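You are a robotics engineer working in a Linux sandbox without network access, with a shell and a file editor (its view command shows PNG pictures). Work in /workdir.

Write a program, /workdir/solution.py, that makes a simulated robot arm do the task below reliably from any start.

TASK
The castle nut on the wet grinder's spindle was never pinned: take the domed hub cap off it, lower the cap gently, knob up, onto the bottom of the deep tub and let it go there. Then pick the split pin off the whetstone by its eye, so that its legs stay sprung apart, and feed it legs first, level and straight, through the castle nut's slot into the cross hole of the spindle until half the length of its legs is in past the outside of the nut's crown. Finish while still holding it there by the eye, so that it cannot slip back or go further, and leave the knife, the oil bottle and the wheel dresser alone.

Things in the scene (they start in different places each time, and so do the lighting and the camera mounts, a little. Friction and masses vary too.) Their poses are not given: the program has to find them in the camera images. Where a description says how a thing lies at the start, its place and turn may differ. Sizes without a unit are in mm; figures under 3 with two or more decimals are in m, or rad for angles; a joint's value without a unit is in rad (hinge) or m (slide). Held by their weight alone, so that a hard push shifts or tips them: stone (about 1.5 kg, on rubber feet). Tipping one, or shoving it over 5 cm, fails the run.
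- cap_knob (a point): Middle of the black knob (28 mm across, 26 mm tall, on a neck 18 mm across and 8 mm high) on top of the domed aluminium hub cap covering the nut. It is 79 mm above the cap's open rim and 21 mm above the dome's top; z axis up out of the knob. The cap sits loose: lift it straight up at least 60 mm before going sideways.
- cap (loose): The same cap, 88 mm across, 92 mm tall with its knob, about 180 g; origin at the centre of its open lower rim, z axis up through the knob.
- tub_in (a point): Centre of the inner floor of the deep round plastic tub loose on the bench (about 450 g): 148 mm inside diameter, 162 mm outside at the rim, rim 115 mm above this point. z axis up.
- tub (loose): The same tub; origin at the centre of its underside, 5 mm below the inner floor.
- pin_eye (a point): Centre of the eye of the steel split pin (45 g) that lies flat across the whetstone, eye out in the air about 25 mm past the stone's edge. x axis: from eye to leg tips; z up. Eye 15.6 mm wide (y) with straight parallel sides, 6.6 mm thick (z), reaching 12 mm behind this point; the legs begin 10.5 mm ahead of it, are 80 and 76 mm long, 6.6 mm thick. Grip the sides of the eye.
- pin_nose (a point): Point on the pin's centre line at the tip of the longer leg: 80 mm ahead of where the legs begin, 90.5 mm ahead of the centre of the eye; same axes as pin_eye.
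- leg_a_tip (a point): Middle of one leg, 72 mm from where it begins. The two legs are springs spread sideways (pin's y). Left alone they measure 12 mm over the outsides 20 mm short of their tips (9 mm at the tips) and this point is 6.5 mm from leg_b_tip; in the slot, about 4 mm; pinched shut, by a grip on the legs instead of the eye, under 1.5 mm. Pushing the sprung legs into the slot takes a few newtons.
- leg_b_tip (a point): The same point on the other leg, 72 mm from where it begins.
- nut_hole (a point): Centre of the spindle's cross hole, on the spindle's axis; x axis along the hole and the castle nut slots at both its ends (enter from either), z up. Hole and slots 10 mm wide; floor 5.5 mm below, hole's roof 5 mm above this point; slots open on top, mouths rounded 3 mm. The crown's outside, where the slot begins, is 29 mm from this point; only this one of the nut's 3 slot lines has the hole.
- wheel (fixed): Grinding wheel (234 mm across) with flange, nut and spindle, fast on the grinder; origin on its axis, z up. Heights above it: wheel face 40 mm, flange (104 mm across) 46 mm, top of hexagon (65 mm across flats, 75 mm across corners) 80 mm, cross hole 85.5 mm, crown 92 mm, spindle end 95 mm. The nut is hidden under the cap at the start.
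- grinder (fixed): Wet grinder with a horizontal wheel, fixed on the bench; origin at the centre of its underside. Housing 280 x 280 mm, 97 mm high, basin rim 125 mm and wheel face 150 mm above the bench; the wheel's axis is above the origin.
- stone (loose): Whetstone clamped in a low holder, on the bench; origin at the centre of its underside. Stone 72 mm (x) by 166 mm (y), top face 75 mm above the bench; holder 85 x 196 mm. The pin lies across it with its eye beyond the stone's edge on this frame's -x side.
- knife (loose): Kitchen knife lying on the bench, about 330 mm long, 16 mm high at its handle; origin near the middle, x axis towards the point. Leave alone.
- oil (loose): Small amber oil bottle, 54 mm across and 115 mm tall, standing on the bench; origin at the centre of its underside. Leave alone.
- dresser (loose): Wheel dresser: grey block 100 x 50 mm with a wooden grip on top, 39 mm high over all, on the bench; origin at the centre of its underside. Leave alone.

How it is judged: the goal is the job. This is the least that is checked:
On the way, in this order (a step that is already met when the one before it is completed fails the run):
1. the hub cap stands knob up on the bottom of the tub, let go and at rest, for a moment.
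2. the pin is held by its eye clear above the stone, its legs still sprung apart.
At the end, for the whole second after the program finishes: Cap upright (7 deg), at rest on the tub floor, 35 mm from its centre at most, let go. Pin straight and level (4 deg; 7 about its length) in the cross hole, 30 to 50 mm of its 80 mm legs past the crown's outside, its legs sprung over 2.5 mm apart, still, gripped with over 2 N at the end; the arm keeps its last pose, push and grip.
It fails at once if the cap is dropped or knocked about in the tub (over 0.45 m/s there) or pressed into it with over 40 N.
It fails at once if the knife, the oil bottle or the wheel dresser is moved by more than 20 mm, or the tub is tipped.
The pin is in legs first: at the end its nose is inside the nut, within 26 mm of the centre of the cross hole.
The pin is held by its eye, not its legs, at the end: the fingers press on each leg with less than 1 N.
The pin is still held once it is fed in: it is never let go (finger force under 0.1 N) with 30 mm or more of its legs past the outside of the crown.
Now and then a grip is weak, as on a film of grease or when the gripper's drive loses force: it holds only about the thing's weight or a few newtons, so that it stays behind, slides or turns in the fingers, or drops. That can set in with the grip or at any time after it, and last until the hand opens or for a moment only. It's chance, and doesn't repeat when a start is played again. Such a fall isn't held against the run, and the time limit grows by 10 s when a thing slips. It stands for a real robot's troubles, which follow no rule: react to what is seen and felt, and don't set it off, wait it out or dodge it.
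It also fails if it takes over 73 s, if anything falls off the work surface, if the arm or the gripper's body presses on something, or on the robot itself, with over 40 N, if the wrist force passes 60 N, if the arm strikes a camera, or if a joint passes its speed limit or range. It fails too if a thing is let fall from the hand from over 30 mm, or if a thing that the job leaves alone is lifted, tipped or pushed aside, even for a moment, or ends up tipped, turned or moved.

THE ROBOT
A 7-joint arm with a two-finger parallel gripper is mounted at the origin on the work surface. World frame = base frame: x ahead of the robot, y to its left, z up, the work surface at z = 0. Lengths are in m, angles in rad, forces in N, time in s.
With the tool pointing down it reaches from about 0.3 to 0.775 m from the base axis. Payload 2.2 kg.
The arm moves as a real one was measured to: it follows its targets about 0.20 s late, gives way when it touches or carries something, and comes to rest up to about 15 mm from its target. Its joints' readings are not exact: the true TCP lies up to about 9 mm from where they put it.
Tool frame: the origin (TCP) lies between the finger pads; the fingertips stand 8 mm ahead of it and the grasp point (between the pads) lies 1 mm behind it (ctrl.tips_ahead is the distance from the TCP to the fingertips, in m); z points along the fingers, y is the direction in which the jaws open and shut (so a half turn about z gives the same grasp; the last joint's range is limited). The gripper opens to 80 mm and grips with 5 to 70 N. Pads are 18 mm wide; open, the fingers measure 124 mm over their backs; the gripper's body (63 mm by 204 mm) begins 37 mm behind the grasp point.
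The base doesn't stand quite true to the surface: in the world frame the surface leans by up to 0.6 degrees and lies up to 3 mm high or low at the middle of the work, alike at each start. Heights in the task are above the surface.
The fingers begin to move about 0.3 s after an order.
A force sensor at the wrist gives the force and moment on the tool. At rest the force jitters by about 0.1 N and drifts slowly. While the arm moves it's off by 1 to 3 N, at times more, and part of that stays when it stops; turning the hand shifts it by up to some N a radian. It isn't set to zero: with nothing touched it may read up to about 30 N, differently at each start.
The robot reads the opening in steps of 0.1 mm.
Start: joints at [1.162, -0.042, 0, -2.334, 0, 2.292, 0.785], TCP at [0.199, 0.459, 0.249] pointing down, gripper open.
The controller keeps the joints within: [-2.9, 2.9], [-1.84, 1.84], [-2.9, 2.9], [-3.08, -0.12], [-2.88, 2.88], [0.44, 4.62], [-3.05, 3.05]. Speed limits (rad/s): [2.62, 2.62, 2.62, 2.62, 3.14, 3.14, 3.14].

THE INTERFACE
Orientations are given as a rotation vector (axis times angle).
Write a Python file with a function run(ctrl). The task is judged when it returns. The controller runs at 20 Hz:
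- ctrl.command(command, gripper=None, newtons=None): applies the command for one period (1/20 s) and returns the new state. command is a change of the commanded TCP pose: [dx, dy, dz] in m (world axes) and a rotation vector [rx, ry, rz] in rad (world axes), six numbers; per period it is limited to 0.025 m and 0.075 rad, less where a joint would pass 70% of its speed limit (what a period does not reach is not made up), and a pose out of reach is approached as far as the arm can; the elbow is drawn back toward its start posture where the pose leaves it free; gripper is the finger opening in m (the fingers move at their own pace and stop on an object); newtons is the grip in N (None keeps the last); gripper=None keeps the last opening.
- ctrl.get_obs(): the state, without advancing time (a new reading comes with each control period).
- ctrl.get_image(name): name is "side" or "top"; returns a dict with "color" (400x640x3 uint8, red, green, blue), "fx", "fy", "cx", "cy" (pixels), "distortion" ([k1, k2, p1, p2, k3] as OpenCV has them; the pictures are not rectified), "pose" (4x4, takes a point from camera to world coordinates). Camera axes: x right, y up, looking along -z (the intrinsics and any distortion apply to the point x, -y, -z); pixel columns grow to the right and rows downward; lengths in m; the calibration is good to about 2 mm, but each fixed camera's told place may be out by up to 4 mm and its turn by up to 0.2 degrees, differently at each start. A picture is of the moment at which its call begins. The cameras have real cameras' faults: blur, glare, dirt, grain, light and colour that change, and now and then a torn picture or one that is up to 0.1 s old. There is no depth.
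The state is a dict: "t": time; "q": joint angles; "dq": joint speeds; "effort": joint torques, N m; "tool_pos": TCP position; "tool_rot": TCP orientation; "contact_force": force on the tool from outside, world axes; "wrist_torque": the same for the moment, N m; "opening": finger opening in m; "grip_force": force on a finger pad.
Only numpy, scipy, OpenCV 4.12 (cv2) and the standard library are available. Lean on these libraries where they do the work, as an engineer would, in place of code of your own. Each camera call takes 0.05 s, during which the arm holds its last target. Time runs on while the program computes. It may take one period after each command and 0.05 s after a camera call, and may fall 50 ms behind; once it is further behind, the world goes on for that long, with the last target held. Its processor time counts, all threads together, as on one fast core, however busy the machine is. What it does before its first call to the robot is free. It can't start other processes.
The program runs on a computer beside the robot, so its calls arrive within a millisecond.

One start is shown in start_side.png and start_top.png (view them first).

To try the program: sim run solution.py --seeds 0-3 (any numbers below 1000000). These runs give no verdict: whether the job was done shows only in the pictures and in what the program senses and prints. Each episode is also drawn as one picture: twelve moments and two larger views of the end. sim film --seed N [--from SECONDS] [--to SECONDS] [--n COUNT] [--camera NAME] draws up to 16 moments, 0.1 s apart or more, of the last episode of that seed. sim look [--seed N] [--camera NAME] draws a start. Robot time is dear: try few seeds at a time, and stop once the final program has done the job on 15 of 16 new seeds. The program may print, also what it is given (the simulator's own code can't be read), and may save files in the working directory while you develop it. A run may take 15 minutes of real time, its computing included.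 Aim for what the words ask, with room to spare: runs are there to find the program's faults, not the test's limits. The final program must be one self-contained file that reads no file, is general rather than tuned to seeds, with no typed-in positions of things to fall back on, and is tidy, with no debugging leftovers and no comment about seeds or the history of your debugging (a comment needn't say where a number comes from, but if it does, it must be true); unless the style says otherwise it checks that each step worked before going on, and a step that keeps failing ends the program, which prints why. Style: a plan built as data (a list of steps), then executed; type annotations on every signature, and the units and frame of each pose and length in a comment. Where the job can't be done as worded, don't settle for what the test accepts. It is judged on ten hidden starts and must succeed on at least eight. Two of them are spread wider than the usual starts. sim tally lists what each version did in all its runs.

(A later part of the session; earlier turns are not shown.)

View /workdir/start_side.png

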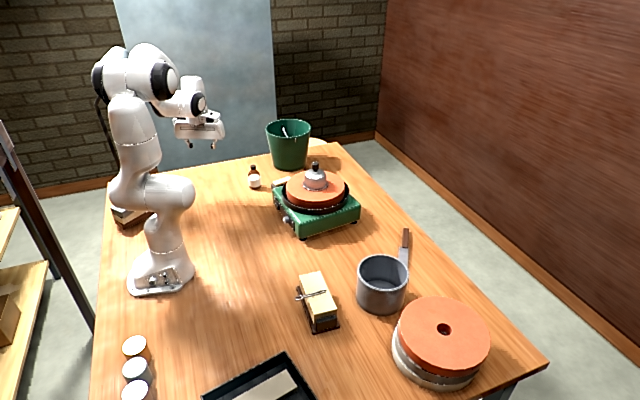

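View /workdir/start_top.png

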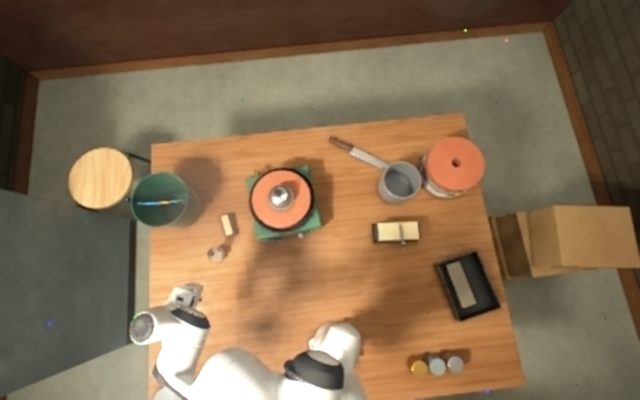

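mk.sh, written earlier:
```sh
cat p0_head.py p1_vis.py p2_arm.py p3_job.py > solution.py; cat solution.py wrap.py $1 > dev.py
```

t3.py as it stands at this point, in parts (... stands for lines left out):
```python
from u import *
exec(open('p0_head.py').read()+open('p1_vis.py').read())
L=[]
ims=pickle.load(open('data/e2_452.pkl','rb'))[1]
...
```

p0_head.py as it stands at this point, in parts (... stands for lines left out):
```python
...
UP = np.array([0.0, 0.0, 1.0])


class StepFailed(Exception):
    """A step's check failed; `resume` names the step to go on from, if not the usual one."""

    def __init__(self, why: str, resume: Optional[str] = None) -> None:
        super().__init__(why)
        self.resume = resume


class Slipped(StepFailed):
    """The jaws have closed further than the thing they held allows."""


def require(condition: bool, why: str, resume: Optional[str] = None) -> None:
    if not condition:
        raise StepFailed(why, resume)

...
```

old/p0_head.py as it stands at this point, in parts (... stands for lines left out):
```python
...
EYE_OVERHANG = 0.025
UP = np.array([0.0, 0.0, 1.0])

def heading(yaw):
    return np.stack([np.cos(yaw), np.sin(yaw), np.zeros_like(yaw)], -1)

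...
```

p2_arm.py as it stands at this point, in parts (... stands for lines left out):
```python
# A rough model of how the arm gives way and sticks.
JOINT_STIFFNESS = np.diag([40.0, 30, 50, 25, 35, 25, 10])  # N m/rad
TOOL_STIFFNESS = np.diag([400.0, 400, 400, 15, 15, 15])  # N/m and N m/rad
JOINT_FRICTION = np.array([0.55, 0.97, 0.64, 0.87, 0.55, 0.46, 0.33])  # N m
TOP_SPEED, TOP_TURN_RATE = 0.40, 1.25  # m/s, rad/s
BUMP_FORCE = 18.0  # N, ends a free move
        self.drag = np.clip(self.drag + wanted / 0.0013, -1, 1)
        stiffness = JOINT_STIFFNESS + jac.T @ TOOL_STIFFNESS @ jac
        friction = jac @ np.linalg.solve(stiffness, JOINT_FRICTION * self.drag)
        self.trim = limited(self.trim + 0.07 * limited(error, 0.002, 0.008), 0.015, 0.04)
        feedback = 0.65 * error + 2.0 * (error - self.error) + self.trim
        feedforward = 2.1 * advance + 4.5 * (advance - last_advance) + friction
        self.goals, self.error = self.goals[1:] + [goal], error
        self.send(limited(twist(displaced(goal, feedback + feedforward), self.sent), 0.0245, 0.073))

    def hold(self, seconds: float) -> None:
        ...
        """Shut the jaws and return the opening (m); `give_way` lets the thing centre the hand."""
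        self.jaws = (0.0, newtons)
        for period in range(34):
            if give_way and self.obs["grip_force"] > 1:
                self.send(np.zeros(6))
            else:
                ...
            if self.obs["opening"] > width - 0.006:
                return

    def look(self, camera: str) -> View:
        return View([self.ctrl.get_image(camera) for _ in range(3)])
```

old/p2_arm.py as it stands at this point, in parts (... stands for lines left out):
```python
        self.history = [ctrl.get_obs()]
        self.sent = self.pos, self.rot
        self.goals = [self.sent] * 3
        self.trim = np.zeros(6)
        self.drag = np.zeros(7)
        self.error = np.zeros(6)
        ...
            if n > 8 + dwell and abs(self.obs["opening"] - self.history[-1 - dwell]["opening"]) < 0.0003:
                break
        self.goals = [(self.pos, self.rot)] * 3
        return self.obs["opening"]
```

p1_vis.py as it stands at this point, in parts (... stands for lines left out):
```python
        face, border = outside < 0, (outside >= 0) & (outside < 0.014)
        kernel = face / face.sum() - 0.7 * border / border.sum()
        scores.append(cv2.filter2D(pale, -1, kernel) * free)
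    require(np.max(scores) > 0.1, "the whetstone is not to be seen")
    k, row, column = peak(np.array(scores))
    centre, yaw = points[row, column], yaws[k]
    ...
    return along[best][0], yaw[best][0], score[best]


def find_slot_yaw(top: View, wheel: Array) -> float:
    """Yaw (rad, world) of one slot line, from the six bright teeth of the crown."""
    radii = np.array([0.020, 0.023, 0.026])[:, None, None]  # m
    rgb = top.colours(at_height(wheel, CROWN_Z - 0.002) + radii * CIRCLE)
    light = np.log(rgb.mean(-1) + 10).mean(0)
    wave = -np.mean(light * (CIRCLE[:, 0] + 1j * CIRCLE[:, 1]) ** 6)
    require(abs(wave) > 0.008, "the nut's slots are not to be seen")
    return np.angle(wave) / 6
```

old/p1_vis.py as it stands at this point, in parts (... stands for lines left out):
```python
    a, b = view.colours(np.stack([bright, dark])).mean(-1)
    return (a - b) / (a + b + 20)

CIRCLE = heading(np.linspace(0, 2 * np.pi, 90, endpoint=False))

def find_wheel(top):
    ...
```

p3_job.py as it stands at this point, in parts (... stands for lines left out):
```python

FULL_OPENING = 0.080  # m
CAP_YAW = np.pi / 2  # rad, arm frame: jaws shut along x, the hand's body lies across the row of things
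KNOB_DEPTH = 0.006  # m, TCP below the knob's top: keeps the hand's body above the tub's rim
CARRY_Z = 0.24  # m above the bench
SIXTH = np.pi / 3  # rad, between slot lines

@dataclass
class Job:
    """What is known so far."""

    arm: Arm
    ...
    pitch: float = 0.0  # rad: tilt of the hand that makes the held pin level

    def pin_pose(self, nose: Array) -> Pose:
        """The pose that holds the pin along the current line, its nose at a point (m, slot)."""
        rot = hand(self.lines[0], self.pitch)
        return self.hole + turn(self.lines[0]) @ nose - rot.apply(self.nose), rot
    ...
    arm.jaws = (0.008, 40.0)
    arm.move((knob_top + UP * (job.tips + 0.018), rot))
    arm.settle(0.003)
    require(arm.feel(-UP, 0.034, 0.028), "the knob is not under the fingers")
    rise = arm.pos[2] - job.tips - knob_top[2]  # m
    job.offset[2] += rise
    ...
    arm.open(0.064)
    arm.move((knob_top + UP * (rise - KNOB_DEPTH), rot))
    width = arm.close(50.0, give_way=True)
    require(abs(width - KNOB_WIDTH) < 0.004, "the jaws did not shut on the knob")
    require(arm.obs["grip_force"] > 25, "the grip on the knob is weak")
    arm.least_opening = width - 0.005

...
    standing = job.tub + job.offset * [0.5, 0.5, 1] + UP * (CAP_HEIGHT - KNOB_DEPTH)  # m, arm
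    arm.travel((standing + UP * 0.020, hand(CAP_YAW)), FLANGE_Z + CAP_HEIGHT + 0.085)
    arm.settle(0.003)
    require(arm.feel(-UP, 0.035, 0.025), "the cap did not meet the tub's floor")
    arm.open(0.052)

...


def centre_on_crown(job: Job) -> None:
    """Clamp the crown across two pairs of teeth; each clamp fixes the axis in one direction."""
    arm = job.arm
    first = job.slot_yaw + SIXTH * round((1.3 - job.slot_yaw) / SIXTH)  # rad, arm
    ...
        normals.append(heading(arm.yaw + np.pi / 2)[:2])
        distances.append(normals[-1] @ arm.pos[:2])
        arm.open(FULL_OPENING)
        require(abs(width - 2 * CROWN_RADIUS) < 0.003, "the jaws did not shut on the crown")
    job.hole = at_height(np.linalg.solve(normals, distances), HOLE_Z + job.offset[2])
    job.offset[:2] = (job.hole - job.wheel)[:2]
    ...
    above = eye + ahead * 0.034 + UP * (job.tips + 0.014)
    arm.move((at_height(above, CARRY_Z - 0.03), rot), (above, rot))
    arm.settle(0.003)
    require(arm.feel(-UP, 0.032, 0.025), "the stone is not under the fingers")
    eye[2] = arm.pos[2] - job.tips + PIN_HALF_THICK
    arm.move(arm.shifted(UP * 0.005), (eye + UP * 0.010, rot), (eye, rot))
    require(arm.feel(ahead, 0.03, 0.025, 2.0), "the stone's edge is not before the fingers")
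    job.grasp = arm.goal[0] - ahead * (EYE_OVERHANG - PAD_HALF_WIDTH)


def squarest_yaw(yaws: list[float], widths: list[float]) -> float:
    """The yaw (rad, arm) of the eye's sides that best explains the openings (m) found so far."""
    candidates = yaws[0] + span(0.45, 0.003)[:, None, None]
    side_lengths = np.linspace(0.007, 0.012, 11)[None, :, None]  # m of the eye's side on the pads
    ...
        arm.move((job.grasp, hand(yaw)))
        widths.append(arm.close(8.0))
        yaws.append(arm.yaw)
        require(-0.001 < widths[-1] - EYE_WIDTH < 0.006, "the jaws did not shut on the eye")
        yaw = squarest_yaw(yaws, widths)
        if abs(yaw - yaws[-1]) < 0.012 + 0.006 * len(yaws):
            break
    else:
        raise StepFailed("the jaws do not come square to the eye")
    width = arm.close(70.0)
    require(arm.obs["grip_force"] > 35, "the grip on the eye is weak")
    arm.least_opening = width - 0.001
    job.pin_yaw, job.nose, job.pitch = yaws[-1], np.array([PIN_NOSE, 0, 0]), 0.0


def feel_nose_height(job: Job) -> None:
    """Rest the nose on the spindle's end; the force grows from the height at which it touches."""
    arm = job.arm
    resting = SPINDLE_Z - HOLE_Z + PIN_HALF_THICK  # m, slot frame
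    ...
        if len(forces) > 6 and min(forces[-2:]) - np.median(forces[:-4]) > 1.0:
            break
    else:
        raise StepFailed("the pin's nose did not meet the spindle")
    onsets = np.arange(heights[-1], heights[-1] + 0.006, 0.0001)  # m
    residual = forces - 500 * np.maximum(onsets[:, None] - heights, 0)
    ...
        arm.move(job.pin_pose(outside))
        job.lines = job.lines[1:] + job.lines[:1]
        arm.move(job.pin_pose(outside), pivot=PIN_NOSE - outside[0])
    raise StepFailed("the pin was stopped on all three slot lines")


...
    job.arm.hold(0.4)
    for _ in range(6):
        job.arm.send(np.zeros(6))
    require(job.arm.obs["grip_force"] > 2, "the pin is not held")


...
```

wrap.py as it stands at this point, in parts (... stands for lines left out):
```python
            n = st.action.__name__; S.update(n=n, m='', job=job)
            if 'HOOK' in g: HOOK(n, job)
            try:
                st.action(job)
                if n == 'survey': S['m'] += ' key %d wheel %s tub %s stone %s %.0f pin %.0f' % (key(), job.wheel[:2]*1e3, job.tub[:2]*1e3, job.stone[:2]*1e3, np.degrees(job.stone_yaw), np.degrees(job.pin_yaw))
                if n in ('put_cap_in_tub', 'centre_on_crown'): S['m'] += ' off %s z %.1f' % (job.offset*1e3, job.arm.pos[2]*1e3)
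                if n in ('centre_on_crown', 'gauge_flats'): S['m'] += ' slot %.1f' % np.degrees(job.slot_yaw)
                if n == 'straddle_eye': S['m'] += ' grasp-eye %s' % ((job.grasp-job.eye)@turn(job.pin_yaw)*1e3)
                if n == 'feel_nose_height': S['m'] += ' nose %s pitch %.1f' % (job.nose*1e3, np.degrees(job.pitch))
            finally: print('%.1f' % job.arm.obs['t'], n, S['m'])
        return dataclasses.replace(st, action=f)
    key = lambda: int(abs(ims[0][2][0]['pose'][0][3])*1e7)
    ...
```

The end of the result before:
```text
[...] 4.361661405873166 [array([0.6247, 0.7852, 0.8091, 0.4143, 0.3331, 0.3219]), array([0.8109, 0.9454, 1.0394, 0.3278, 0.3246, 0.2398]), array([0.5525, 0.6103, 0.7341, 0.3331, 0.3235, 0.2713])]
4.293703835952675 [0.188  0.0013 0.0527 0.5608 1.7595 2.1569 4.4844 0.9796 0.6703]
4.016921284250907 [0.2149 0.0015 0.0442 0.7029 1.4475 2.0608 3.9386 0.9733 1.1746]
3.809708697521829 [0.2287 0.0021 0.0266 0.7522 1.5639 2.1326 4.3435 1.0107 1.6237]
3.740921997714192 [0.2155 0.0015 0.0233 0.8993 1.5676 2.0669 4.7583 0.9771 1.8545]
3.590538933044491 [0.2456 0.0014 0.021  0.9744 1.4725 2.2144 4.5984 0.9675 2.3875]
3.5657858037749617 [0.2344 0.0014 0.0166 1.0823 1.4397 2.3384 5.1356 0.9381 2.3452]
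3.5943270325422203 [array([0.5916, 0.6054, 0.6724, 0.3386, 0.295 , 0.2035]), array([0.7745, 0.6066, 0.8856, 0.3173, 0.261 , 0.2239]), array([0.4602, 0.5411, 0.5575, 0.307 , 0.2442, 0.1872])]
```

```bash
cd /workdir; python3 - <<'E'
def sub(s,a,b):
    assert s.count(a)==1,a; return s.replace(a,b)
s=open('p0_head.py').read()
a=s.index('class StepFailed');b=s.index('def heading')
s=s[:a]+'''class StepFailed(Exception):
    """A step's check failed."""


class Slipped(StepFailed):
    """The jaws have closed further than the thing they held allows."""


def require(condition: bool, why: str) -> None:
    if not condition:
        raise StepFailed(why)


'''+s[b:]
open('p0_head.py','w').write(s)

s=open('p2_arm.py').read()
s=sub(s,"0.07 * limited","0.04 * limited")
s=sub(s,"""        feedback = 0.65 * error + 2.0 * (error - self.error) + self.trim
        feedforward = 2.1 * advance + 4.5 * (advance - last_advance) + friction
        self.goals, self.error = self.goals[1:] + [goal], error
""","""        growth = error - self.error
        feedback = 0.85 * error + 1.5 * growth + 2.0 * (growth - self.growth) + self.trim
        feedforward = 2.2 * advance + 4.6 * (advance - last_advance) + friction
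        self.goals, self.error, self.growth = self.goals[1:] + [goal], error, growth
""")
s=sub(s,"        self.trim = np.zeros(6)","        self.growth = np.zeros(6)  # m and rad, arm frame: the error's last change\n        self.trim = np.zeros(6)")
s=sub(s,"[0.55, 0.97, 0.64, 0.87, 0.55, 0.46, 0.33]","[0.53, 0.93, 0.61, 0.84, 0.55, 0.46, 0.32]")
a=s.index("            if give_way and");b=s.index('        return self.obs["opening"]\n\n    def open')
s=s[:a]+'''            if give_way and self.obs["grip_force"] > 0.5:
                across = self.goal[1].apply([0, 1, 0])
                self.goals = [self.shifted(across * ((self.pos - self.goal[0]) @ across))] * 3
            self.track(self.goal)
            if period > 8 and abs(self.obs["opening"] - self.history[-3]["opening"]) < 0.0002:
                break
'''+s[b:]
s=sub(s,"""    def look(self, camera: str) -> View:
        return View([self.ctrl.get_image(camera) for _ in range(3)])
""","""    def rest(self) -> None:
        \"\"\"Leave the target where the arm stays put without any feedback.\"\"\"
        targets = []
        for _ in range(8):
            self.track(self.goal)
            targets.append(twist(self.sent, self.goal))
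        self.send(twist(displaced(self.goal, np.mean(targets[3:], axis=0)), self.sent))

    def look(self, camera: str) -> View:
        return View([self.ctrl.get_image(camera) for _ in range(3)])
""")
open('p2_arm.py','w').write(s)

s=open('p1_vis.py').read()
s=sub(s,"np.max(scores) > 0.1,","np.max(scores) > 0.05,")
s=sub(s,'''    require(abs(wave) > 0.008, "the nut's slots are not to be seen")\n''','')
s=sub(s,"def find_slot_yaw",'''def find_pin(top: View, side: View, stone: Array, stone_yaw: float) -> tuple[Array, float]:
    """Centre of the eye (m, world) and yaw (rad) of the pin as it lies across the stone."""
    fits = np.array([fit_pin_on_stone(view, stone, stone_yaw) for view in (top, side)])
    if np.ptp(fits[:, 0]) < 0.015:
        along, yaw, quality = fits[0, 0], fits[:, 1].mean(), fits[:, 2].sum()
    else:
        along, yaw, quality = fits[np.argmax(fits[:, 2])]
    require(quality > 0.2, "the pin is not to be seen on the stone")
    eye = [-STONE_HALF[0] - EYE_OVERHANG, along, PIN_HALF_THICK]  # m, from the stone's centre
    return stone + turn(stone_yaw) @ eye, stone_yaw + yaw


def find_slot_yaw''')
s+='''
def find_cap(views: list[View], places: list[tuple[Array, Array]]) -> Array:
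    """Centre of the upright cap's rim (m, world): a black knob on a grey dome.

    `places` holds level grids of points (m, world) with masks of where a thing can rest.
    """
    points = np.vstack([grid[::2, ::2][mask[::2, ::2]] for grid, mask in places])
    ring = CIRCLE[::9, None]
    score = np.zeros(len(points))
    for view in views:
        knob, dome = points + UP * 0.080 + 0.005 * ring, points + UP * 0.048 + 0.027 * ring
        score += np.sort(view.contrast(dome, knob), axis=0)[2:-2].mean(0)
        score -= 3 * np.abs(redness(view.colours(dome))).mean(0)
    require(score.max() > 0.4, "the cap is not to be seen standing upright")
    return points[np.argmax(score)]


def new_streaks(view: View, before: View, grid: Array) -> Array:
    """Over a grid (m, world): how much (0 to 1) a thin thing shows that was not there before."""
    details = []
    for picture in (view, before):
        rgb = np.minimum(picture.colours(grid), 255)
        plain = cv2.medianBlur(rgb.astype(np.uint8), 21)
        details.append((rgb - plain) / (plain.mean(-1, keepdims=True) + 40))
    strength = np.minimum(np.linalg.norm(details[0], axis=-1),
                          np.linalg.norm(details[0] - details[1], axis=-1))
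    return np.tanh(strength / (0.15 + 4 * np.median(strength))).astype(np.float32)


def find_fallen_pin(views: list[View], before: list[View],
                    places: list[tuple[Array, Array]]) -> tuple[Array, float]:
    """Centre of the eye (m, world) and yaw (rad) of a pin lying flat on one of the places."""
    middle = 0.04  # m, pin frame: the template turns about this x
    cells = plane(np.zeros(3), 0.0, span(0.066, SEARCH_STEP), span(0.066, SEARCH_STEP))
    yaws, kernels = np.radians(np.arange(-110, 250, 6)), []
    for yaw in yaws:
        x, y, _ = np.moveaxis(cells @ turn(yaw) + [middle, 0, 0], -1, 0)
        outside = np.minimum(np.hypot(x / 1.4, y) - EYE_WIDTH / 2,
                             np.hypot(x - np.clip(x, 0, PIN_NOSE - 0.005), y) - 0.005)
        body, border = outside < 0, (outside > 0.003) & (outside < 0.012)
        kernels.append(body / body.sum() - 1.3 * border / border.sum())
    found = []
    for grid, mask in places:
        grid = grid + UP * PIN_HALF_THICK
        top, side = (new_streaks(view, old, grid) for view, old in zip(views, before))
        for yaw, kernel in zip(yaws, kernels):
            from_top = cv2.filter2D(top, -1, kernel)
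            from_side = cv2.dilate(cv2.filter2D(side, -1, kernel), np.ones((9, 9)))
            score = (from_top + from_side + 2 * np.minimum(from_top, from_side)) * mask
            found.append((score.max(), grid[peak(score)] - middle * heading(yaw), yaw))
    quality, eye, yaw = max(found, key=lambda candidate: candidate[0])
    require(quality > 0.5, "the fallen pin is not to be seen")
    return eye, yaw

'''
s=sub(s,"CIRCLE = heading","SEARCH_STEP = 0.002  # m per cell in the search for a fallen thing\nCIRCLE = heading")
open('p1_vis.py','w').write(s)
E
cat > p3_job.py <<'E'

# ---------------------------------------------------------------------------- the steps

FULL_OPENING = 0.080  # m
CAP_YAW = np.pi / 2  # rad, arm: the hand's yaw with the cap
KNOB_DEPTH = 0.007  # m, TCP below the knob's top: keeps the hand's body above the tub's rim
CLEAR_Z, PIN_CARRY_Z, CAP_CARRY_Z = 0.24, 0.275, 0.333  # m, arm: TCP heights for crossing over
SIXTH = np.pi / 3  # rad, between slot lines
OUTSIDE = np.array([-0.042, 0.0, 0.001])  # m, slot: where the nose waits before the mouth
FED_IN = LEG_LENGTH / 2 - CROWN_RADIUS  # m, slot x of the nose with half the legs in


@dataclass
class Job:
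    """What is known so far."""

    arm: Arm
    tips: float  # m, from the TCP to the fingertips
    home: Pose  # arm: the start pose, which hides nothing from the cameras
    first_views: list[View] = field(init=False)  # top and side, taken from `home`
    wheel: Array = field(init=False)  # m, world: centre of the wheel's face
    tub: Array = field(init=False)  # m, world: centre of the tub's floor
    stone: Array = field(init=False)  # m, world: centre of the stone's top face
    stone_yaw: float = field(init=False)  # rad, world
    stone_top: float = field(init=False)  # m, arm: the stone's height as felt
    cap: Array = field(init=False)  # m, world: centre of the cap's rim
    eye: Array = field(init=False)  # m, world: centre of the pin's eye
    pin_yaw: float = field(init=False)  # rad, world
    grasp: Array = field(init=False)  # m, arm: the TCP when gripping the eye
    eye_drop: float = field(init=False)  # m, tool z of the eye's centre in that grasp
    nose: Array = field(init=False)  # m, tool: the held pin's nose
    pitch: float = field(init=False)  # rad, arm: the hand's pitch that makes the held pin level
    hole: Array = field(init=False)  # m, arm: centre of the cross hole
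    slot_yaw: float = field(init=False)  # rad, world: one slot line, as seen
    lines: list[float] = field(init=False)  # rad, arm: the slot lines, the one to try first
    offset: Array = field(default_factory=lambda: np.zeros(3))  # m, arm minus world at the nut

    def pin_pose(self, nose: Array) -> Pose:
        """The pose that holds the pin along the current line, its nose at a point (m, slot)."""
        rot = hand(self.lines[0], self.pitch)
        return self.hole + turn(self.lines[0]) @ nose - rot.apply(self.nose), rot

    def nose_in_slot(self) -> Array:
        """Where the held pin's nose is now (m, slot)."""
        pos, rot = self.arm.pose
        return (pos + rot.apply(self.nose) - self.hole) @ turn(self.lines[0])

    def in_arm_frame(self, point: Array) -> Array:
        """A point (m, world) away from the nut, where only part of the level offset holds."""
        return point + self.offset * [0.75, 0.5, 1]

    def resting_places(self, around: Array) -> list[tuple[Array, Array]]:
        """Grids (m, world) on each surface near a point, with masks of where that surface is."""
        grid = plane(at_height(around, 0), 0.0, span(0.24, SEARCH_STEP), span(0.24, SEARCH_STEP))
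        to_wheel, to_tub = (np.linalg.norm((grid - centre)[..., :2], axis=-1)
                            for centre in (self.wheel, self.tub))
        on_stone = (np.abs((grid - self.stone) @ turn(self.stone_yaw))[..., :2] < STONE_HALF).all(-1)
        masks = {0.0: (to_wheel > 0.14) & (to_tub > 0.085) & ~on_stone,
                 TUB_FLOOR_Z: to_tub < 0.035, STONE_Z: on_stone,
                 WHEEL_Z: (to_wheel > 0.05) & (to_wheel < WHEEL_RADIUS), FLANGE_Z: to_wheel < 0.012}
        return [(grid + UP * z, mask) for z, mask in masks.items() if mask.any()]

    def step_back_and_look(self) -> tuple[list[View], list[tuple[Array, Array]]]:
        """Go home empty-handed; return both views and the resting places near where the hand was."""
        arm, lost_at = self.arm, self.arm.pos
        arm.goals = [arm.pose] * 3
        arm.open(0.05)
        arm.travel(self.home, max(lost_at[2], 0.30))
        arm.rest()
        return [arm.look("top"), arm.look("side")], self.resting_places(lost_at)


def survey(job: Job) -> None:
    """Find everything while the arm is still out of the way."""
    job.first_views = top, side = [job.arm.look("top"), job.arm.look("side")]
    job.wheel = find_wheel(top)
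    job.cap = at_height(job.wheel, FLANGE_Z)
    job.tub = find_tub(top, side, job.wheel)
    job.stone, job.stone_yaw = find_stone(top, [job.wheel, job.tub])
    job.eye, job.pin_yaw = find_pin(top, side, job.stone, job.stone_yaw)


def feel_knob(job: Job) -> None:
    """Touch the top of the knob with nearly shut fingers to learn its height."""
    arm = job.arm
    touching = job.cap + job.offset + UP * (CAP_HEIGHT + job.tips)  # m, arm
    arm.jaws = (0.008, 40.0)
    arm.travel((touching + UP * 0.018, hand(CAP_YAW)), FLANGE_Z + CAP_HEIGHT + 0.03)
    arm.settle(0.003)
    require(arm.feel(-UP, 0.034, 0.028), "the knob is not under the fingers")
    job.offset[2] += arm.pos[2] - touching[2]
    arm.jaws = (0.064, None)
    arm.move(arm.shifted(UP * 0.004))


def grip_knob(job: Job) -> None:
    arm = job.arm
    arm.open(0.064)
    arm.move((job.cap + job.offset + UP * (CAP_HEIGHT - KNOB_DEPTH), hand(CAP_YAW)))
    width = arm.close(50.0, give_way=True)
    require(abs(width - KNOB_WIDTH) < 0.004, "the jaws did not shut on the knob")
    job.offset[:2] = (arm.goal[0] - job.cap)[:2]
    require(arm.obs["grip_force"] > 25, "the grip on the knob is weak")
    arm.least_opening = width - 0.008


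def put_cap_in_tub(job: Job) -> None:
    arm = job.arm
    standing = job.in_arm_frame(job.tub) + UP * (CAP_HEIGHT - KNOB_DEPTH)  # m, arm
    arm.travel((standing + UP * 0.025, hand(CAP_YAW)), CAP_CARRY_Z)
    arm.settle(0.003)
    require(arm.feel(-UP, 0.04, 0.025), "the cap did not meet the tub's floor")
    arm.open(0.052)
    require(arm.obs["opening"] > KNOB_WIDTH + 0.01, "the jaws did not let go of the knob")


def look_at_nut(job: Job) -> None:
    arm = job.arm
    job.slot_yaw = find_slot_yaw(arm.look("top"), job.wheel)
    arm.move((at_height(arm.goal[0], CLEAR_Z), arm.goal[1]))


def lower_round_nut(job: Job, z: float) -> None:
    """Lower the open fingers round the nut to a height (m, arm); shift if one lands on it."""
    arm = job.arm
    for _ in range(3):
        zero = arm.wrench(3)
        if not arm.feel(-UP, arm.goal[0][2] - z, 0.04, 3.5):
            return
        load, across = arm.wrench() - zero, heading(arm.yaw + np.pi / 2)
        roll = load[3:] @ heading(arm.yaw) - SENSOR_LEVER * load[:3] @ across  # N m about the TCP
        arm.move(arm.shifted(UP * 0.006), arm.shifted(UP * 0.006 + np.sign(roll) * 0.006 * across))
        arm.settle()
    raise StepFailed("a finger keeps landing on the nut")


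def centre_on_crown(job: Job) -> None:
    """Clamp the crown across two pairs of teeth; each clamp fixes the axis in one direction."""
    arm = job.arm
    first = job.slot_yaw + SIXTH * round((1.3 - job.slot_yaw) / SIXTH)  # rad, arm
    arm.jaws = (FULL_OPENING, None)
    arm.move((at_height(job.wheel + job.offset, CLEAR_Z - 0.01), hand(first)))
    arm.settle(0.003)
    lower_round_nut(job, HEXAGON_Z + 0.005 + job.tips + job.offset[2])
    normals, distances = [], []  # of the jaws' mid-plane; m, arm
    for yaw in (first, first - SIXTH):
        if normals:
            arm.move((arm.goal[0], hand(yaw)))
        width = arm.close(40.0, give_way=True)
        normals.append(heading(arm.yaw + np.pi / 2)[:2])
        distances.append(normals[-1] @ arm.pos[:2])
        arm.open(FULL_OPENING)
        require(abs(width - 2 * CROWN_RADIUS) < 0.003, "the jaws did not shut on the crown")
    job.hole = at_height(np.linalg.solve(normals, distances), HOLE_Z + job.offset[2])
    job.offset[:2] = (job.hole - job.wheel)[:2]
    job.slot_yaw = first - SIXTH


def hexagon_width(skew: Array) -> Array:
    """Opening (m) of jaws shut on the hexagon at a skew (rad) to its flats."""
    pad = 0.0133  # m, flat width of a pad
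    skew = np.abs((skew + SIXTH / 2) % SIXTH - SIXTH / 2)
    corners = ACROSS_FLATS / np.cos(SIXTH / 2)
    return np.where(corners * np.sin(SIXTH / 2 - skew) < pad, corners * np.cos(SIXTH / 2 - skew),
                    ACROSS_FLATS / np.cos(skew) + pad * np.tan(skew))


def gauge_flats(job: Job) -> None:
    """Clamp the hexagon askew, each way, to find its turn; the slots open on its flats."""
    arm, skew = job.arm, 0.14  # rad
    square = job.slot_yaw - SIXTH / 2  # rad, arm: the hand's yaw with the pads flat on the hexagon
    arm.move((at_height(job.hole, arm.goal[0][2]), hand(square + skew)))
    lower_round_nut(job, HEXAGON_Z - 0.005 + job.offset[2])
    yaws, widths = [], []
    for side in (1, -1, 1, -1):
        if yaws:
            arm.move((arm.goal[0], hand(square + side * skew)))
        widths.append(arm.close(15.0, give_way=True))
        yaws.append(arm.yaw)
        arm.open(FULL_OPENING)
        if len(yaws) > 1:
            candidates = square + span(SIXTH / 2, 0.002)
            misfit = np.abs(hexagon_width(candidates[:, None] - yaws) - widths).max(1)
            square = candidates[np.argmin(misfit)]
            if max(widths[-2:]) < ACROSS_FLATS + 0.007:
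                break
    require(misfit.min() < 0.001, "the openings do not fit the hexagon")
    outward = np.arctan2(job.hole[1], job.hole[0]) / 2  # rad, arm: easiest on the wrist
    middle = square + SIXTH / 2
    middle += SIXTH * round((outward - middle) / SIXTH)
    job.lines = sorted(middle + SIXTH * np.array([0, -1, 1]), key=abs)


def straddle_eye(job: Job) -> None:
    """Feel the stone's top and its edge with the fingers astride the pin, and plan the grasp."""
    arm, ahead = job.arm, heading(job.pin_yaw)
    eye, rot = job.in_arm_frame(job.eye), hand(job.stone_yaw)  # m, arm
    arm.move((at_height(arm.goal[0], CLEAR_Z), arm.goal[1]))
    arm.jaws = (0.042, None)
    above = eye + ahead * 0.034 + UP * (job.tips + 0.017)  # m, arm
    arm.move((at_height(above, CLEAR_Z - 0.02), rot), (above, rot))
    arm.settle(0.003)
    require(arm.feel(-UP, 0.035, 0.025), "the stone is not under the fingers")
    job.stone_top = arm.pos[2] - job.tips
    eye[2] = job.stone_top + PIN_HALF_THICK
    body_half = np.array([0.0315, 0.102])  # m, tool x and y: the hand's body
    to_tub = np.abs((job.tub - job.eye) @ turn(job.pin_yaw))[:2]  # m, pin frame
    if np.linalg.norm(np.maximum(to_tub - body_half, 0)) < TUB_RIM_RADIUS + 0.012:
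        grasp_by_tips(job, eye)  # any lower, and the hand's body would rest on the tub
        return
    arm.move(arm.shifted(UP * 0.005), (eye + UP * 0.010, rot), (eye, rot))
    require(arm.feel(ahead, 0.03, 0.025, 2.0), "the stone's edge is not before the fingers")
    job.grasp, job.eye_drop = arm.goal[0] - ahead * (EYE_OVERHANG - PAD_HALF_WIDTH - 0.001), 0.0
    require(np.linalg.norm(job.grasp - eye) < 0.010, "the stone's edge is not where it was seen")


def grasp_by_tips(job: Job, eye: Array) -> None:
    """Plan to grip the eye (m, arm) with the fingertips just clear of what the pin lies on."""
    job.eye_drop = job.tips - PIN_HALF_THICK + 0.0007
    job.grasp = eye + UP * job.eye_drop
    job.arm.move(job.arm.shifted(UP * 0.003), (job.grasp + UP * 0.003, hand(job.pin_yaw)))


def squarest_yaw(yaws: list[float], widths: list[float]) -> float:
    """The yaw (rad, arm) of the eye's sides that best explains the openings (m) found so far."""
    candidates = yaws[0] + span(0.45, 0.003)[:, None, None]
    side_lengths = np.linspace(0.007, 0.012, 11)[None, :, None]  # m of the eye's side on the pads
    expected = EYE_WIDTH - 0.0002 + side_lengths * np.abs(candidates - yaws)
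    weights = 0.6 ** np.arange(len(yaws))[::-1]  # each pinch may nudge the pin
    misfit = (expected - widths) ** 2 @ weights + (0.04 * (side_lengths[..., 0] - 0.010)) ** 2
    return candidates[peak(-misfit)[0], 0, 0]


def square_jaws_to_eye(job: Job) -> None:
    """Friction keeps a skewed eye skewed, so pinch lightly and turn until the opening is least."""
    arm = job.arm
    yaws, widths = [], []
    for _ in range(6):
        arm.move((job.grasp, hand(job.pin_yaw)))
        widths.append(arm.close(8.0))
        yaws.append(arm.yaw)
        require(-0.001 < widths[-1] - EYE_WIDTH < 0.006, "the jaws did not shut on the eye")
        yaw = squarest_yaw(yaws, widths)
        if abs(yaw - yaws[-1]) < 0.012 + 0.004 * len(yaws):
            return
        job.pin_yaw = yaw
        arm.open(0.027)
    raise StepFailed("the jaws do not come square to the eye")


def grip_eye(job: Job) -> None:
    arm = job.arm
    width = arm.close(70.0)
    if arm.obs["grip_force"] < 35:
        arm.open(0.034)
        raise StepFailed("the grip on the eye is weak")
    arm.least_opening = width - 0.001
    job.nose, job.pitch = np.array([PIN_NOSE, 0, job.eye_drop]), 0.0


def carry_pin(job: Job) -> None:
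    """Bring the nose above the spindle, from so high that a drooping pin is felt coming down."""
    arm = job.arm
    high, low = PIN_CARRY_Z - HOLE_Z, 0.022  # m, slot z
    arm.move((at_height(arm.goal[0], PIN_CARRY_Z), arm.goal[1]),
             job.pin_pose(np.array([-0.006, 0, high])))
    arm.settle(0.003)
    require(not arm.feel(-UP, high - low, 0.05, 3.0), "the pin droops in the fingers")
    arm.settle()
    require(arm.obs["grip_force"] > 35, "the grip on the eye has weakened")


def feel_nose_height(job: Job) -> None:
    """Rest the nose on the spindle's end; the force grows from the height at which it touches."""
    arm = job.arm
    resting = SPINDLE_Z - HOLE_Z + PIN_HALF_THICK  # m, slot z
    stiffness = 500.0  # N/m, of the held pin at its nose
    heights, forces = [], []
    for _ in range(36):
        arm.track(arm.shifted(-UP * 0.0005))
        heights.append(job.nose_in_slot()[2] - resting)
        forces.append(arm.wrench()[2])
        if len(forces) > 6 and min(forces[-2:]) - np.median(forces[:-4]) > 1.0:
            break
    else:
        raise StepFailed("the pin's nose did not meet the spindle")
    onsets = heights[-1] + np.arange(0, 0.006, 0.0001)  # m
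    residual = forces - stiffness * np.maximum(onsets[:, None] - heights, 0)
    sag = onsets[np.argmin(residual.std(axis=1))]  # m, of the nose below where it was thought
    require(sag < heights[0] - 0.002, "the pin droops in the fingers")
    job.nose[2] += sag
    if abs(sag) > 0.0025:
        job.pitch += sag / PIN_NOSE
    arm.move(arm.shifted(UP * 0.008), job.pin_pose(at_height(OUTSIDE, resting + 0.004)),
             job.pin_pose(OUTSIDE))


def push_pin(job: Job, start: float, aside: float) -> float:
    """Feed the nose in from `start` (m, slot x), `aside` (m) off the line; return the x reached.

    The nose clears the hexagon's edge, dips under the hole's roof, and yields to the slot's walls.
    """
    arm, axes = job.arm, turn(job.lines[0])

    def pose(x: float) -> Pose:
        y = np.interp(x, [-0.010, 0.0], [aside, 0.0])
        z = np.interp(x, [-0.030, -0.022, -0.012, -0.004], [0.001, -0.001, -0.001, -0.0003])
        return job.pin_pose(np.array([x, y, z]))

    arm.move(pose(start))
    arm.settle(0.001, 0.3)
    zero, x = arm.wrench(4), start
    while x < FED_IN + 0.008:
        x += 0.017 * DT
        arm.track(pose(x))
        sideways, resistance, _ = (arm.wrench() - zero)[3:] @ axes / SENSOR_LEVER  # N
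        job.nose[1] += 0.0003 * (np.clip(sideways, -0.8, 0.8) - np.clip(sideways, -0.2, 0.2))
        reached = job.nose_in_slot()[0]
        if reached > FED_IN - 0.001 or resistance > (5.0 if reached < -0.009 else 12.0):
            break
    arm.goals = [pose(min(reached + 0.001, FED_IN))] * 3
    return reached


def feed_pin(job: Job) -> None:
    """Try the slot lines in turn. A leg can catch on the hole's edge, so try to each side too."""
    arm = job.arm
    for _ in job.lines:
        start = OUTSIDE[0]
        for aside in (0.0, -0.0018, 0.0018):  # m, slot y
            reached = push_pin(job, start, aside)
            if reached > FED_IN - 0.004:
                return
            start = reached - 0.006
        arm.move(job.pin_pose(OUTSIDE))
        require(reached > 0.004 - CROWN_RADIUS, "the pin's nose does not enter the slot")
        job.lines = job.lines[1:] + job.lines[:1]
        arm.move(job.pin_pose(OUTSIDE), pivot=PIN_NOSE - OUTSIDE[0])
    raise StepFailed("the pin was stopped on all three slot lines")


def hold_pin(job: Job) -> None:
    arm = job.arm
    arm.hold(0.3)
    arm.rest()
    for _ in range(8):
        arm.send(np.zeros(6))
    require(arm.obs["grip_force"] > 2, "the pin is not held")
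    require(abs(job.nose_in_slot()[0] - FED_IN) < 0.005, "the pin is not half way in")


def find_cap_again(job: Job) -> Optional[str]:
    """Find a cap that has slipped; one that stands in the tub needs no more handling."""
    job.cap = find_cap(*job.step_back_and_look())
    if job.cap[2] == FLANGE_Z:
        job.cap = at_height(job.wheel, FLANGE_Z)
    return "look at the nut" if job.cap[2] == TUB_FLOOR_Z else None


def lay_pin_down(job: Job) -> Optional[str]:
    """Lay a badly held pin along the stone, swinging down about its nose in case it hangs."""
    arm, yaw = job.arm, job.stone_yaw + np.pi / 2
    arm.least_opening, arm.goals = -np.inf, [arm.pose] * 3
    arm.hold(0.4)
    if arm.obs["opening"] < 0.003:
        return "find the pin again"
    arm.least_opening = 0.003
    nose = job.nose_in_slot()
    if np.linalg.norm(nose) < -OUTSIDE[0] and abs(nose[2]) < 0.004:
        arm.move(job.pin_pose(OUTSIDE))
    pivot = at_height(job.in_arm_frame(job.stone), job.stone_top + job.tips) + 0.05 * heading(yaw)
    radius = PIN_NOSE - 0.004  # m
    arm.travel((pivot + UP * (radius + 0.015), hand(yaw)), PIN_CARRY_Z)
    for share in np.linspace(0, 1, 50):
        angle = np.pi / 4 * (1 + np.cos(np.pi * share))  # rad, of the TCP above the pivot
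        lift = 0.015 * (1 - share) ** 2 + 0.001  # m
        arm.track((pivot + radius * (np.sin(angle) * UP - np.cos(angle) * heading(yaw)) + UP * lift,
                   hand(yaw)))
    arm.settle()
    arm.open(0.034)
    job.pin_yaw = yaw
    grasp_by_tips(job, at_height(arm.goal[0], job.stone_top + PIN_HALF_THICK))
    return None


def find_pin_again(job: Job) -> None:
    """Find a pin that has slipped out, and lower the fingers astride its eye."""
    arm = job.arm
    pinched_legs = 0.003 < arm.obs["opening"] < EYE_WIDTH - 0.003
    views, places = job.step_back_and_look()
    eye, yaw = find_fallen_pin(views, job.first_views, places)
    if pinched_legs and np.linalg.norm(eye - job.eye) < 0.02:  # so the eye is at the other end
        eye, yaw = eye + (PIN_NOSE - 0.012) * heading(yaw), yaw + (np.pi if yaw < 1.2 else -np.pi)
    job.eye, job.pin_yaw = eye, yaw
    require(0.28 < np.linalg.norm(eye[:2]) < 0.77, "the pin lies out of reach")
    eye = job.in_arm_frame(eye)
    arm.jaws = (0.036, None)
    arm.travel((eye + UP * 0.09, hand(yaw)), PIN_CARRY_Z)
    require(not arm.feel(-UP, 0.065, 0.07, 5.0), "something is in the hand's way to the pin")
    arm.settle(0.003)
    if np.isclose(job.eye[2], STONE_Z + PIN_HALF_THICK):
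        surface = job.stone_top  # m, arm
    else:
        require(arm.feel(-UP, 0.03, 0.025), "there is nothing under the pin's eye")
        surface = arm.pos[2] - job.tips
    grasp_by_tips(job, at_height(eye, surface + PIN_HALF_THICK))


# ---------------------------------------------------------------------------- the plan

@dataclass(frozen=True)
class Step:
    """One step of the plan. Its action may return the name of a step to go on with."""

    name: str
    action: Callable[[Job], Optional[str]]
    on_failure: Optional[str] = None  # step to go to when a check fails (default: this one)
    on_slip: Optional[str] = None  # the same when the held thing slips (default: on_failure)
    then: Optional[str] = None  # step to go to when it has worked (default: the next one)


DONE = "done"
MAX_FAILURES = 3  # of one step

PLAN = [
    Step("survey the bench", survey),
    Step("feel the knob", feel_knob, on_failure="find the cap again"),
    Step("grip the knob", grip_knob),
    Step("put the cap in the tub", put_cap_in_tub, on_slip="find the cap again"),
    Step("look at the nut", look_at_nut),
    Step("centre on the crown", centre_on_crown),
    Step("gauge the flats", gauge_flats),
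    Step("straddle the eye", straddle_eye),
    Step("square the jaws", square_jaws_to_eye, on_failure="find the pin again"),
    Step("grip the eye", grip_eye),
    Step("carry the pin", carry_pin, on_failure="lay the pin down"),
    Step("feel the nose's height", feel_nose_height, on_failure="lay the pin down"),
    Step("feed the pin", feed_pin, on_failure="carry the pin", on_slip="lay the pin down"),
    Step("hold the pin", hold_pin, then=DONE),
    # Reached only after a failure.
    Step("find the cap again", find_cap_again, then="feel the knob"),
    Step("lay the pin down", lay_pin_down, on_slip="find the pin again", then="square the jaws"),
    Step("find the pin again", find_pin_again, then="square the jaws"),
]


def run(ctrl: Any) -> None:
    """Execute the plan; a step that keeps failing ends the program."""
    cv2.setNumThreads(1)
    arm = Arm(ctrl)
    job = Job(arm, ctrl.tips_ahead, arm.pose)
    names = [step.name for step in PLAN]
    failures = dict.fromkeys(names, 0)
    name = names[0]
    while name != DONE:
        index = names.index(name)
        step = PLAN[index]
        try:
            name = step.action(job) or step.then or names[index + 1]
        except StepFailed as failure:
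            print(f"{arm.obs['t']:.1f} s, {name}: {failure}")
            failures[name] += 1
            if failures[name] == MAX_FAILURES:
                print(f"Giving up: could not {name}.")
                return
            name = (isinstance(failure, Slipped) and step.on_slip) or step.on_failure or name
    depth = job.nose_in_slot()[0] + CROWN_RADIUS  # m, past the crown's outside
    print(f"Done: the pin is held with about {depth * 1000:.0f} mm of its legs in the nut.")
E
python3 - <<'E'
s=open('wrap.py').read()
s=s.replace("                st.action(job)\n","                r = st.action(job)\n").replace("            finally: print('%.1f' % job.arm.obs['t'], n, S['m'])","                if n == 'hold_pin': S['m'] += ' nose %s w %.2f %.0fN' % (job.nose*1e3, job.arm.obs['opening']*1e3, job.arm.obs['grip_force'])\n                return r\n            finally:\n                if S['m']: print('%.1f' % job.arm.obs['t'], n, S['m'])")
open('wrap.py','w').write(s)
E
cat > go.sh <<'E'
for s in "$@"; do sim run dev.py --seeds $s | grep -v -e printed -e '^[0-9]* run' | sed 's/(forces.*limit)//'; done
E
sh mk.sh; sh go.sh 6-6 9-9 11-11 135-135
```

```text
seed 6: ran (44.9 s, 0.25 s of it while the program computed)
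  peaks : {'wrist_N': 11.23, 'joint_speed': 0.52}
    0.0 survey  key 2805368 wheel [514.8 241.1] tub [ 536.  -165.2] stone [ 435.8 -381. ] 1 pin -1
    5.9 grip_knob  [89.9° 27.27 50N]
    10.7 put_cap_in_tub  off [1.9 0.  1.4] z 96.0
    18.1 centre_on_crown  [46.5° 57.65 40N] [-13.1° 57.78 40N] off [8.1 1.5 1.4] z 204.4 slot -13.3
    21.9 gauge_flats  [-35.3° 67.77 14N] [-51.4° 67.09 15N] slot -13.3
    28.4 straddle_eye  grasp-eye [3.8 0.8 6.5]
    30.8 square_jaws_to_eye  [-0.8° 16.20 8N] [-5.3° 15.53 8N]
    31.3 grip_eye  [-5.5° 14.71 70N]
    38.3 feel_nose_height  nose [90.5  0.   0.8] pitch 0.0
    42.1 feed_pin  <-14° [10.6 -0.3 -0.3] t=42.1>
    43.3 hold_pin  nose [90.5  1.1  0.8] w 14.71 70N
    Done: the pin is held with about 40 mm of its legs in the nut.
seed 6 drawn, picture: /workdir/pics/film_65_6.png
seed 9: ran (44.79 s, 0.24 s of it while the program computed)
  peaks : {'wrist_N': 8.38, 'joint_speed': 0.41}
    0.0 survey  key 2974491 wheel [605.8 210.8] tub [ 533.7 -153.2] stone [ 525.8 -364.9] -2 pin -14
    6.0 grip_knob  [90.0° 27.13 50N]
    10.7 put_cap_in_tub  off [1.3 0.  2.4] z 95.3
    18.0 centre_on_crown  [83.7° 57.78 40N] [23.7° 57.78 40N] off [ 4.8 -2.6  2.4] z 205.5 slot 23.8
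    21.8 gauge_flats  [1.8° 67.50 15N] [-14.3° 67.36 15N] slot 23.8
    28.3 straddle_eye  grasp-eye [ 5.5 -0.4  7.2]
    30.9 square_jaws_to_eye  [-14.2° 15.79 8N] [-16.3° 15.53 8N]
    31.4 grip_eye  [-16.3° 14.71 70N]
    38.4 feel_nose_height  nose [90.5  0.   0.4] pitch 0.0
    42.0 feed_pin  <24° [10.3  0.2 -0.3] t=42.0>
    43.2 hold_pin  nose [90.5 -0.   0.4] w 14.71 70N
    Done: the pin is held with about 40 mm of its legs in the nut.
seed 9 drawn, picture: /workdir/pics/film_66_9.png
seed 11: ran (50.9 s, 0.25 s of it while the program computed)
  peaks : {'wrist_N': 13.99, 'joint_speed': 0.51}
    0.0 survey  key 2963952 wheel [626.4  93.7] tub [ 534.6 -152.5] stone [ 446.  -393.3] 1 pin -6
    6.2 grip_knob  [90.1° 27.54 49N]
    10.6 put_cap_in_tub  off [3.8 0.  3.1] z 97.6
    17.6 centre_on_crown  [91.5° 58.05 40N] [31.4° 58.05 40N] off [12.9 -3.3  3.1] z 206.4 slot 31.6
    21.4 gauge_flats  [9.6° 68.98 14N] [-6.5° 66.15 15N] slot 31.6
    27.8 straddle_eye  grasp-eye [12.4 -0.6  6.8]
    29.1 square_jaws_to_eye  [-6.2° 15.53 8N]
    29.6 grip_eye  [-6.1° 14.71 70N]
    36.1 feel_nose_height  nose [90.5  0.   0.1] pitch 0.0
    48.1 feed_pin  <28° [-17.2  -0.7  -2.5] t=38.4> <28° [-17.2  -1.1  -2.6] t=39.7> <28° [-17.3   1.4  -2. ] t=41.0> <-32° [-14.4   0.6  -1.5] t=45.5> <-32° [10.5 -0.1  0.1] t=48.1>
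    49.3 hold_pin  nose [90.5 -1.   0.1] w 14.71 70N
    Done: the pin is held with about 41 mm of its legs in the nut.
seed 11 drawn, picture: /workdir/pics/film_67_11.png
seed 135: ran (41.58 s, 0.28 s of it while the program computed)
  peaks : {'wrist_N': 11.04, 'joint_speed': 0.54}
    0.0 survey  key 2872595 wheel [581.8 183.1] tub [ 402.4 -318.1] stone [ 504.5 -157. ] 14 pin 13
    6.0 grip_knob  [89.8° 27.54 49N]
    11.0 put_cap_in_tub  off [2.9 0.  2.3] z 98.0
    18.8 centre_on_crown  [63.8° 57.65 40N] [3.8° 57.78 40N] off [12.2  1.   2.3] z 205.4 slot 3.7
    22.5 gauge_flats  [-18.4° 66.82 15N] [-34.4° 68.17 14N] slot 3.7
    27.3 straddle_eye  grasp-eye [ 9.  -1.6 10. ]
    28.3 square_jaws_to_eye  [12.9° 15.53 8N]
    28.8 grip_eye  [12.9° 14.45 70N]
    35.1 feel_nose_height  nose [90.5  0.   5.8] pitch 0.0
    38.8 feed_pin  <5° [10.6 -0.9 -0.3] t=38.8>
    40.0 hold_pin  nose [90.5  2.   5.8] w 14.45 70N
    Done: the pin is held with about 40 mm of its legs in the nut.
seed 135 drawn, picture: /workdir/pics/film_68_135.png
```

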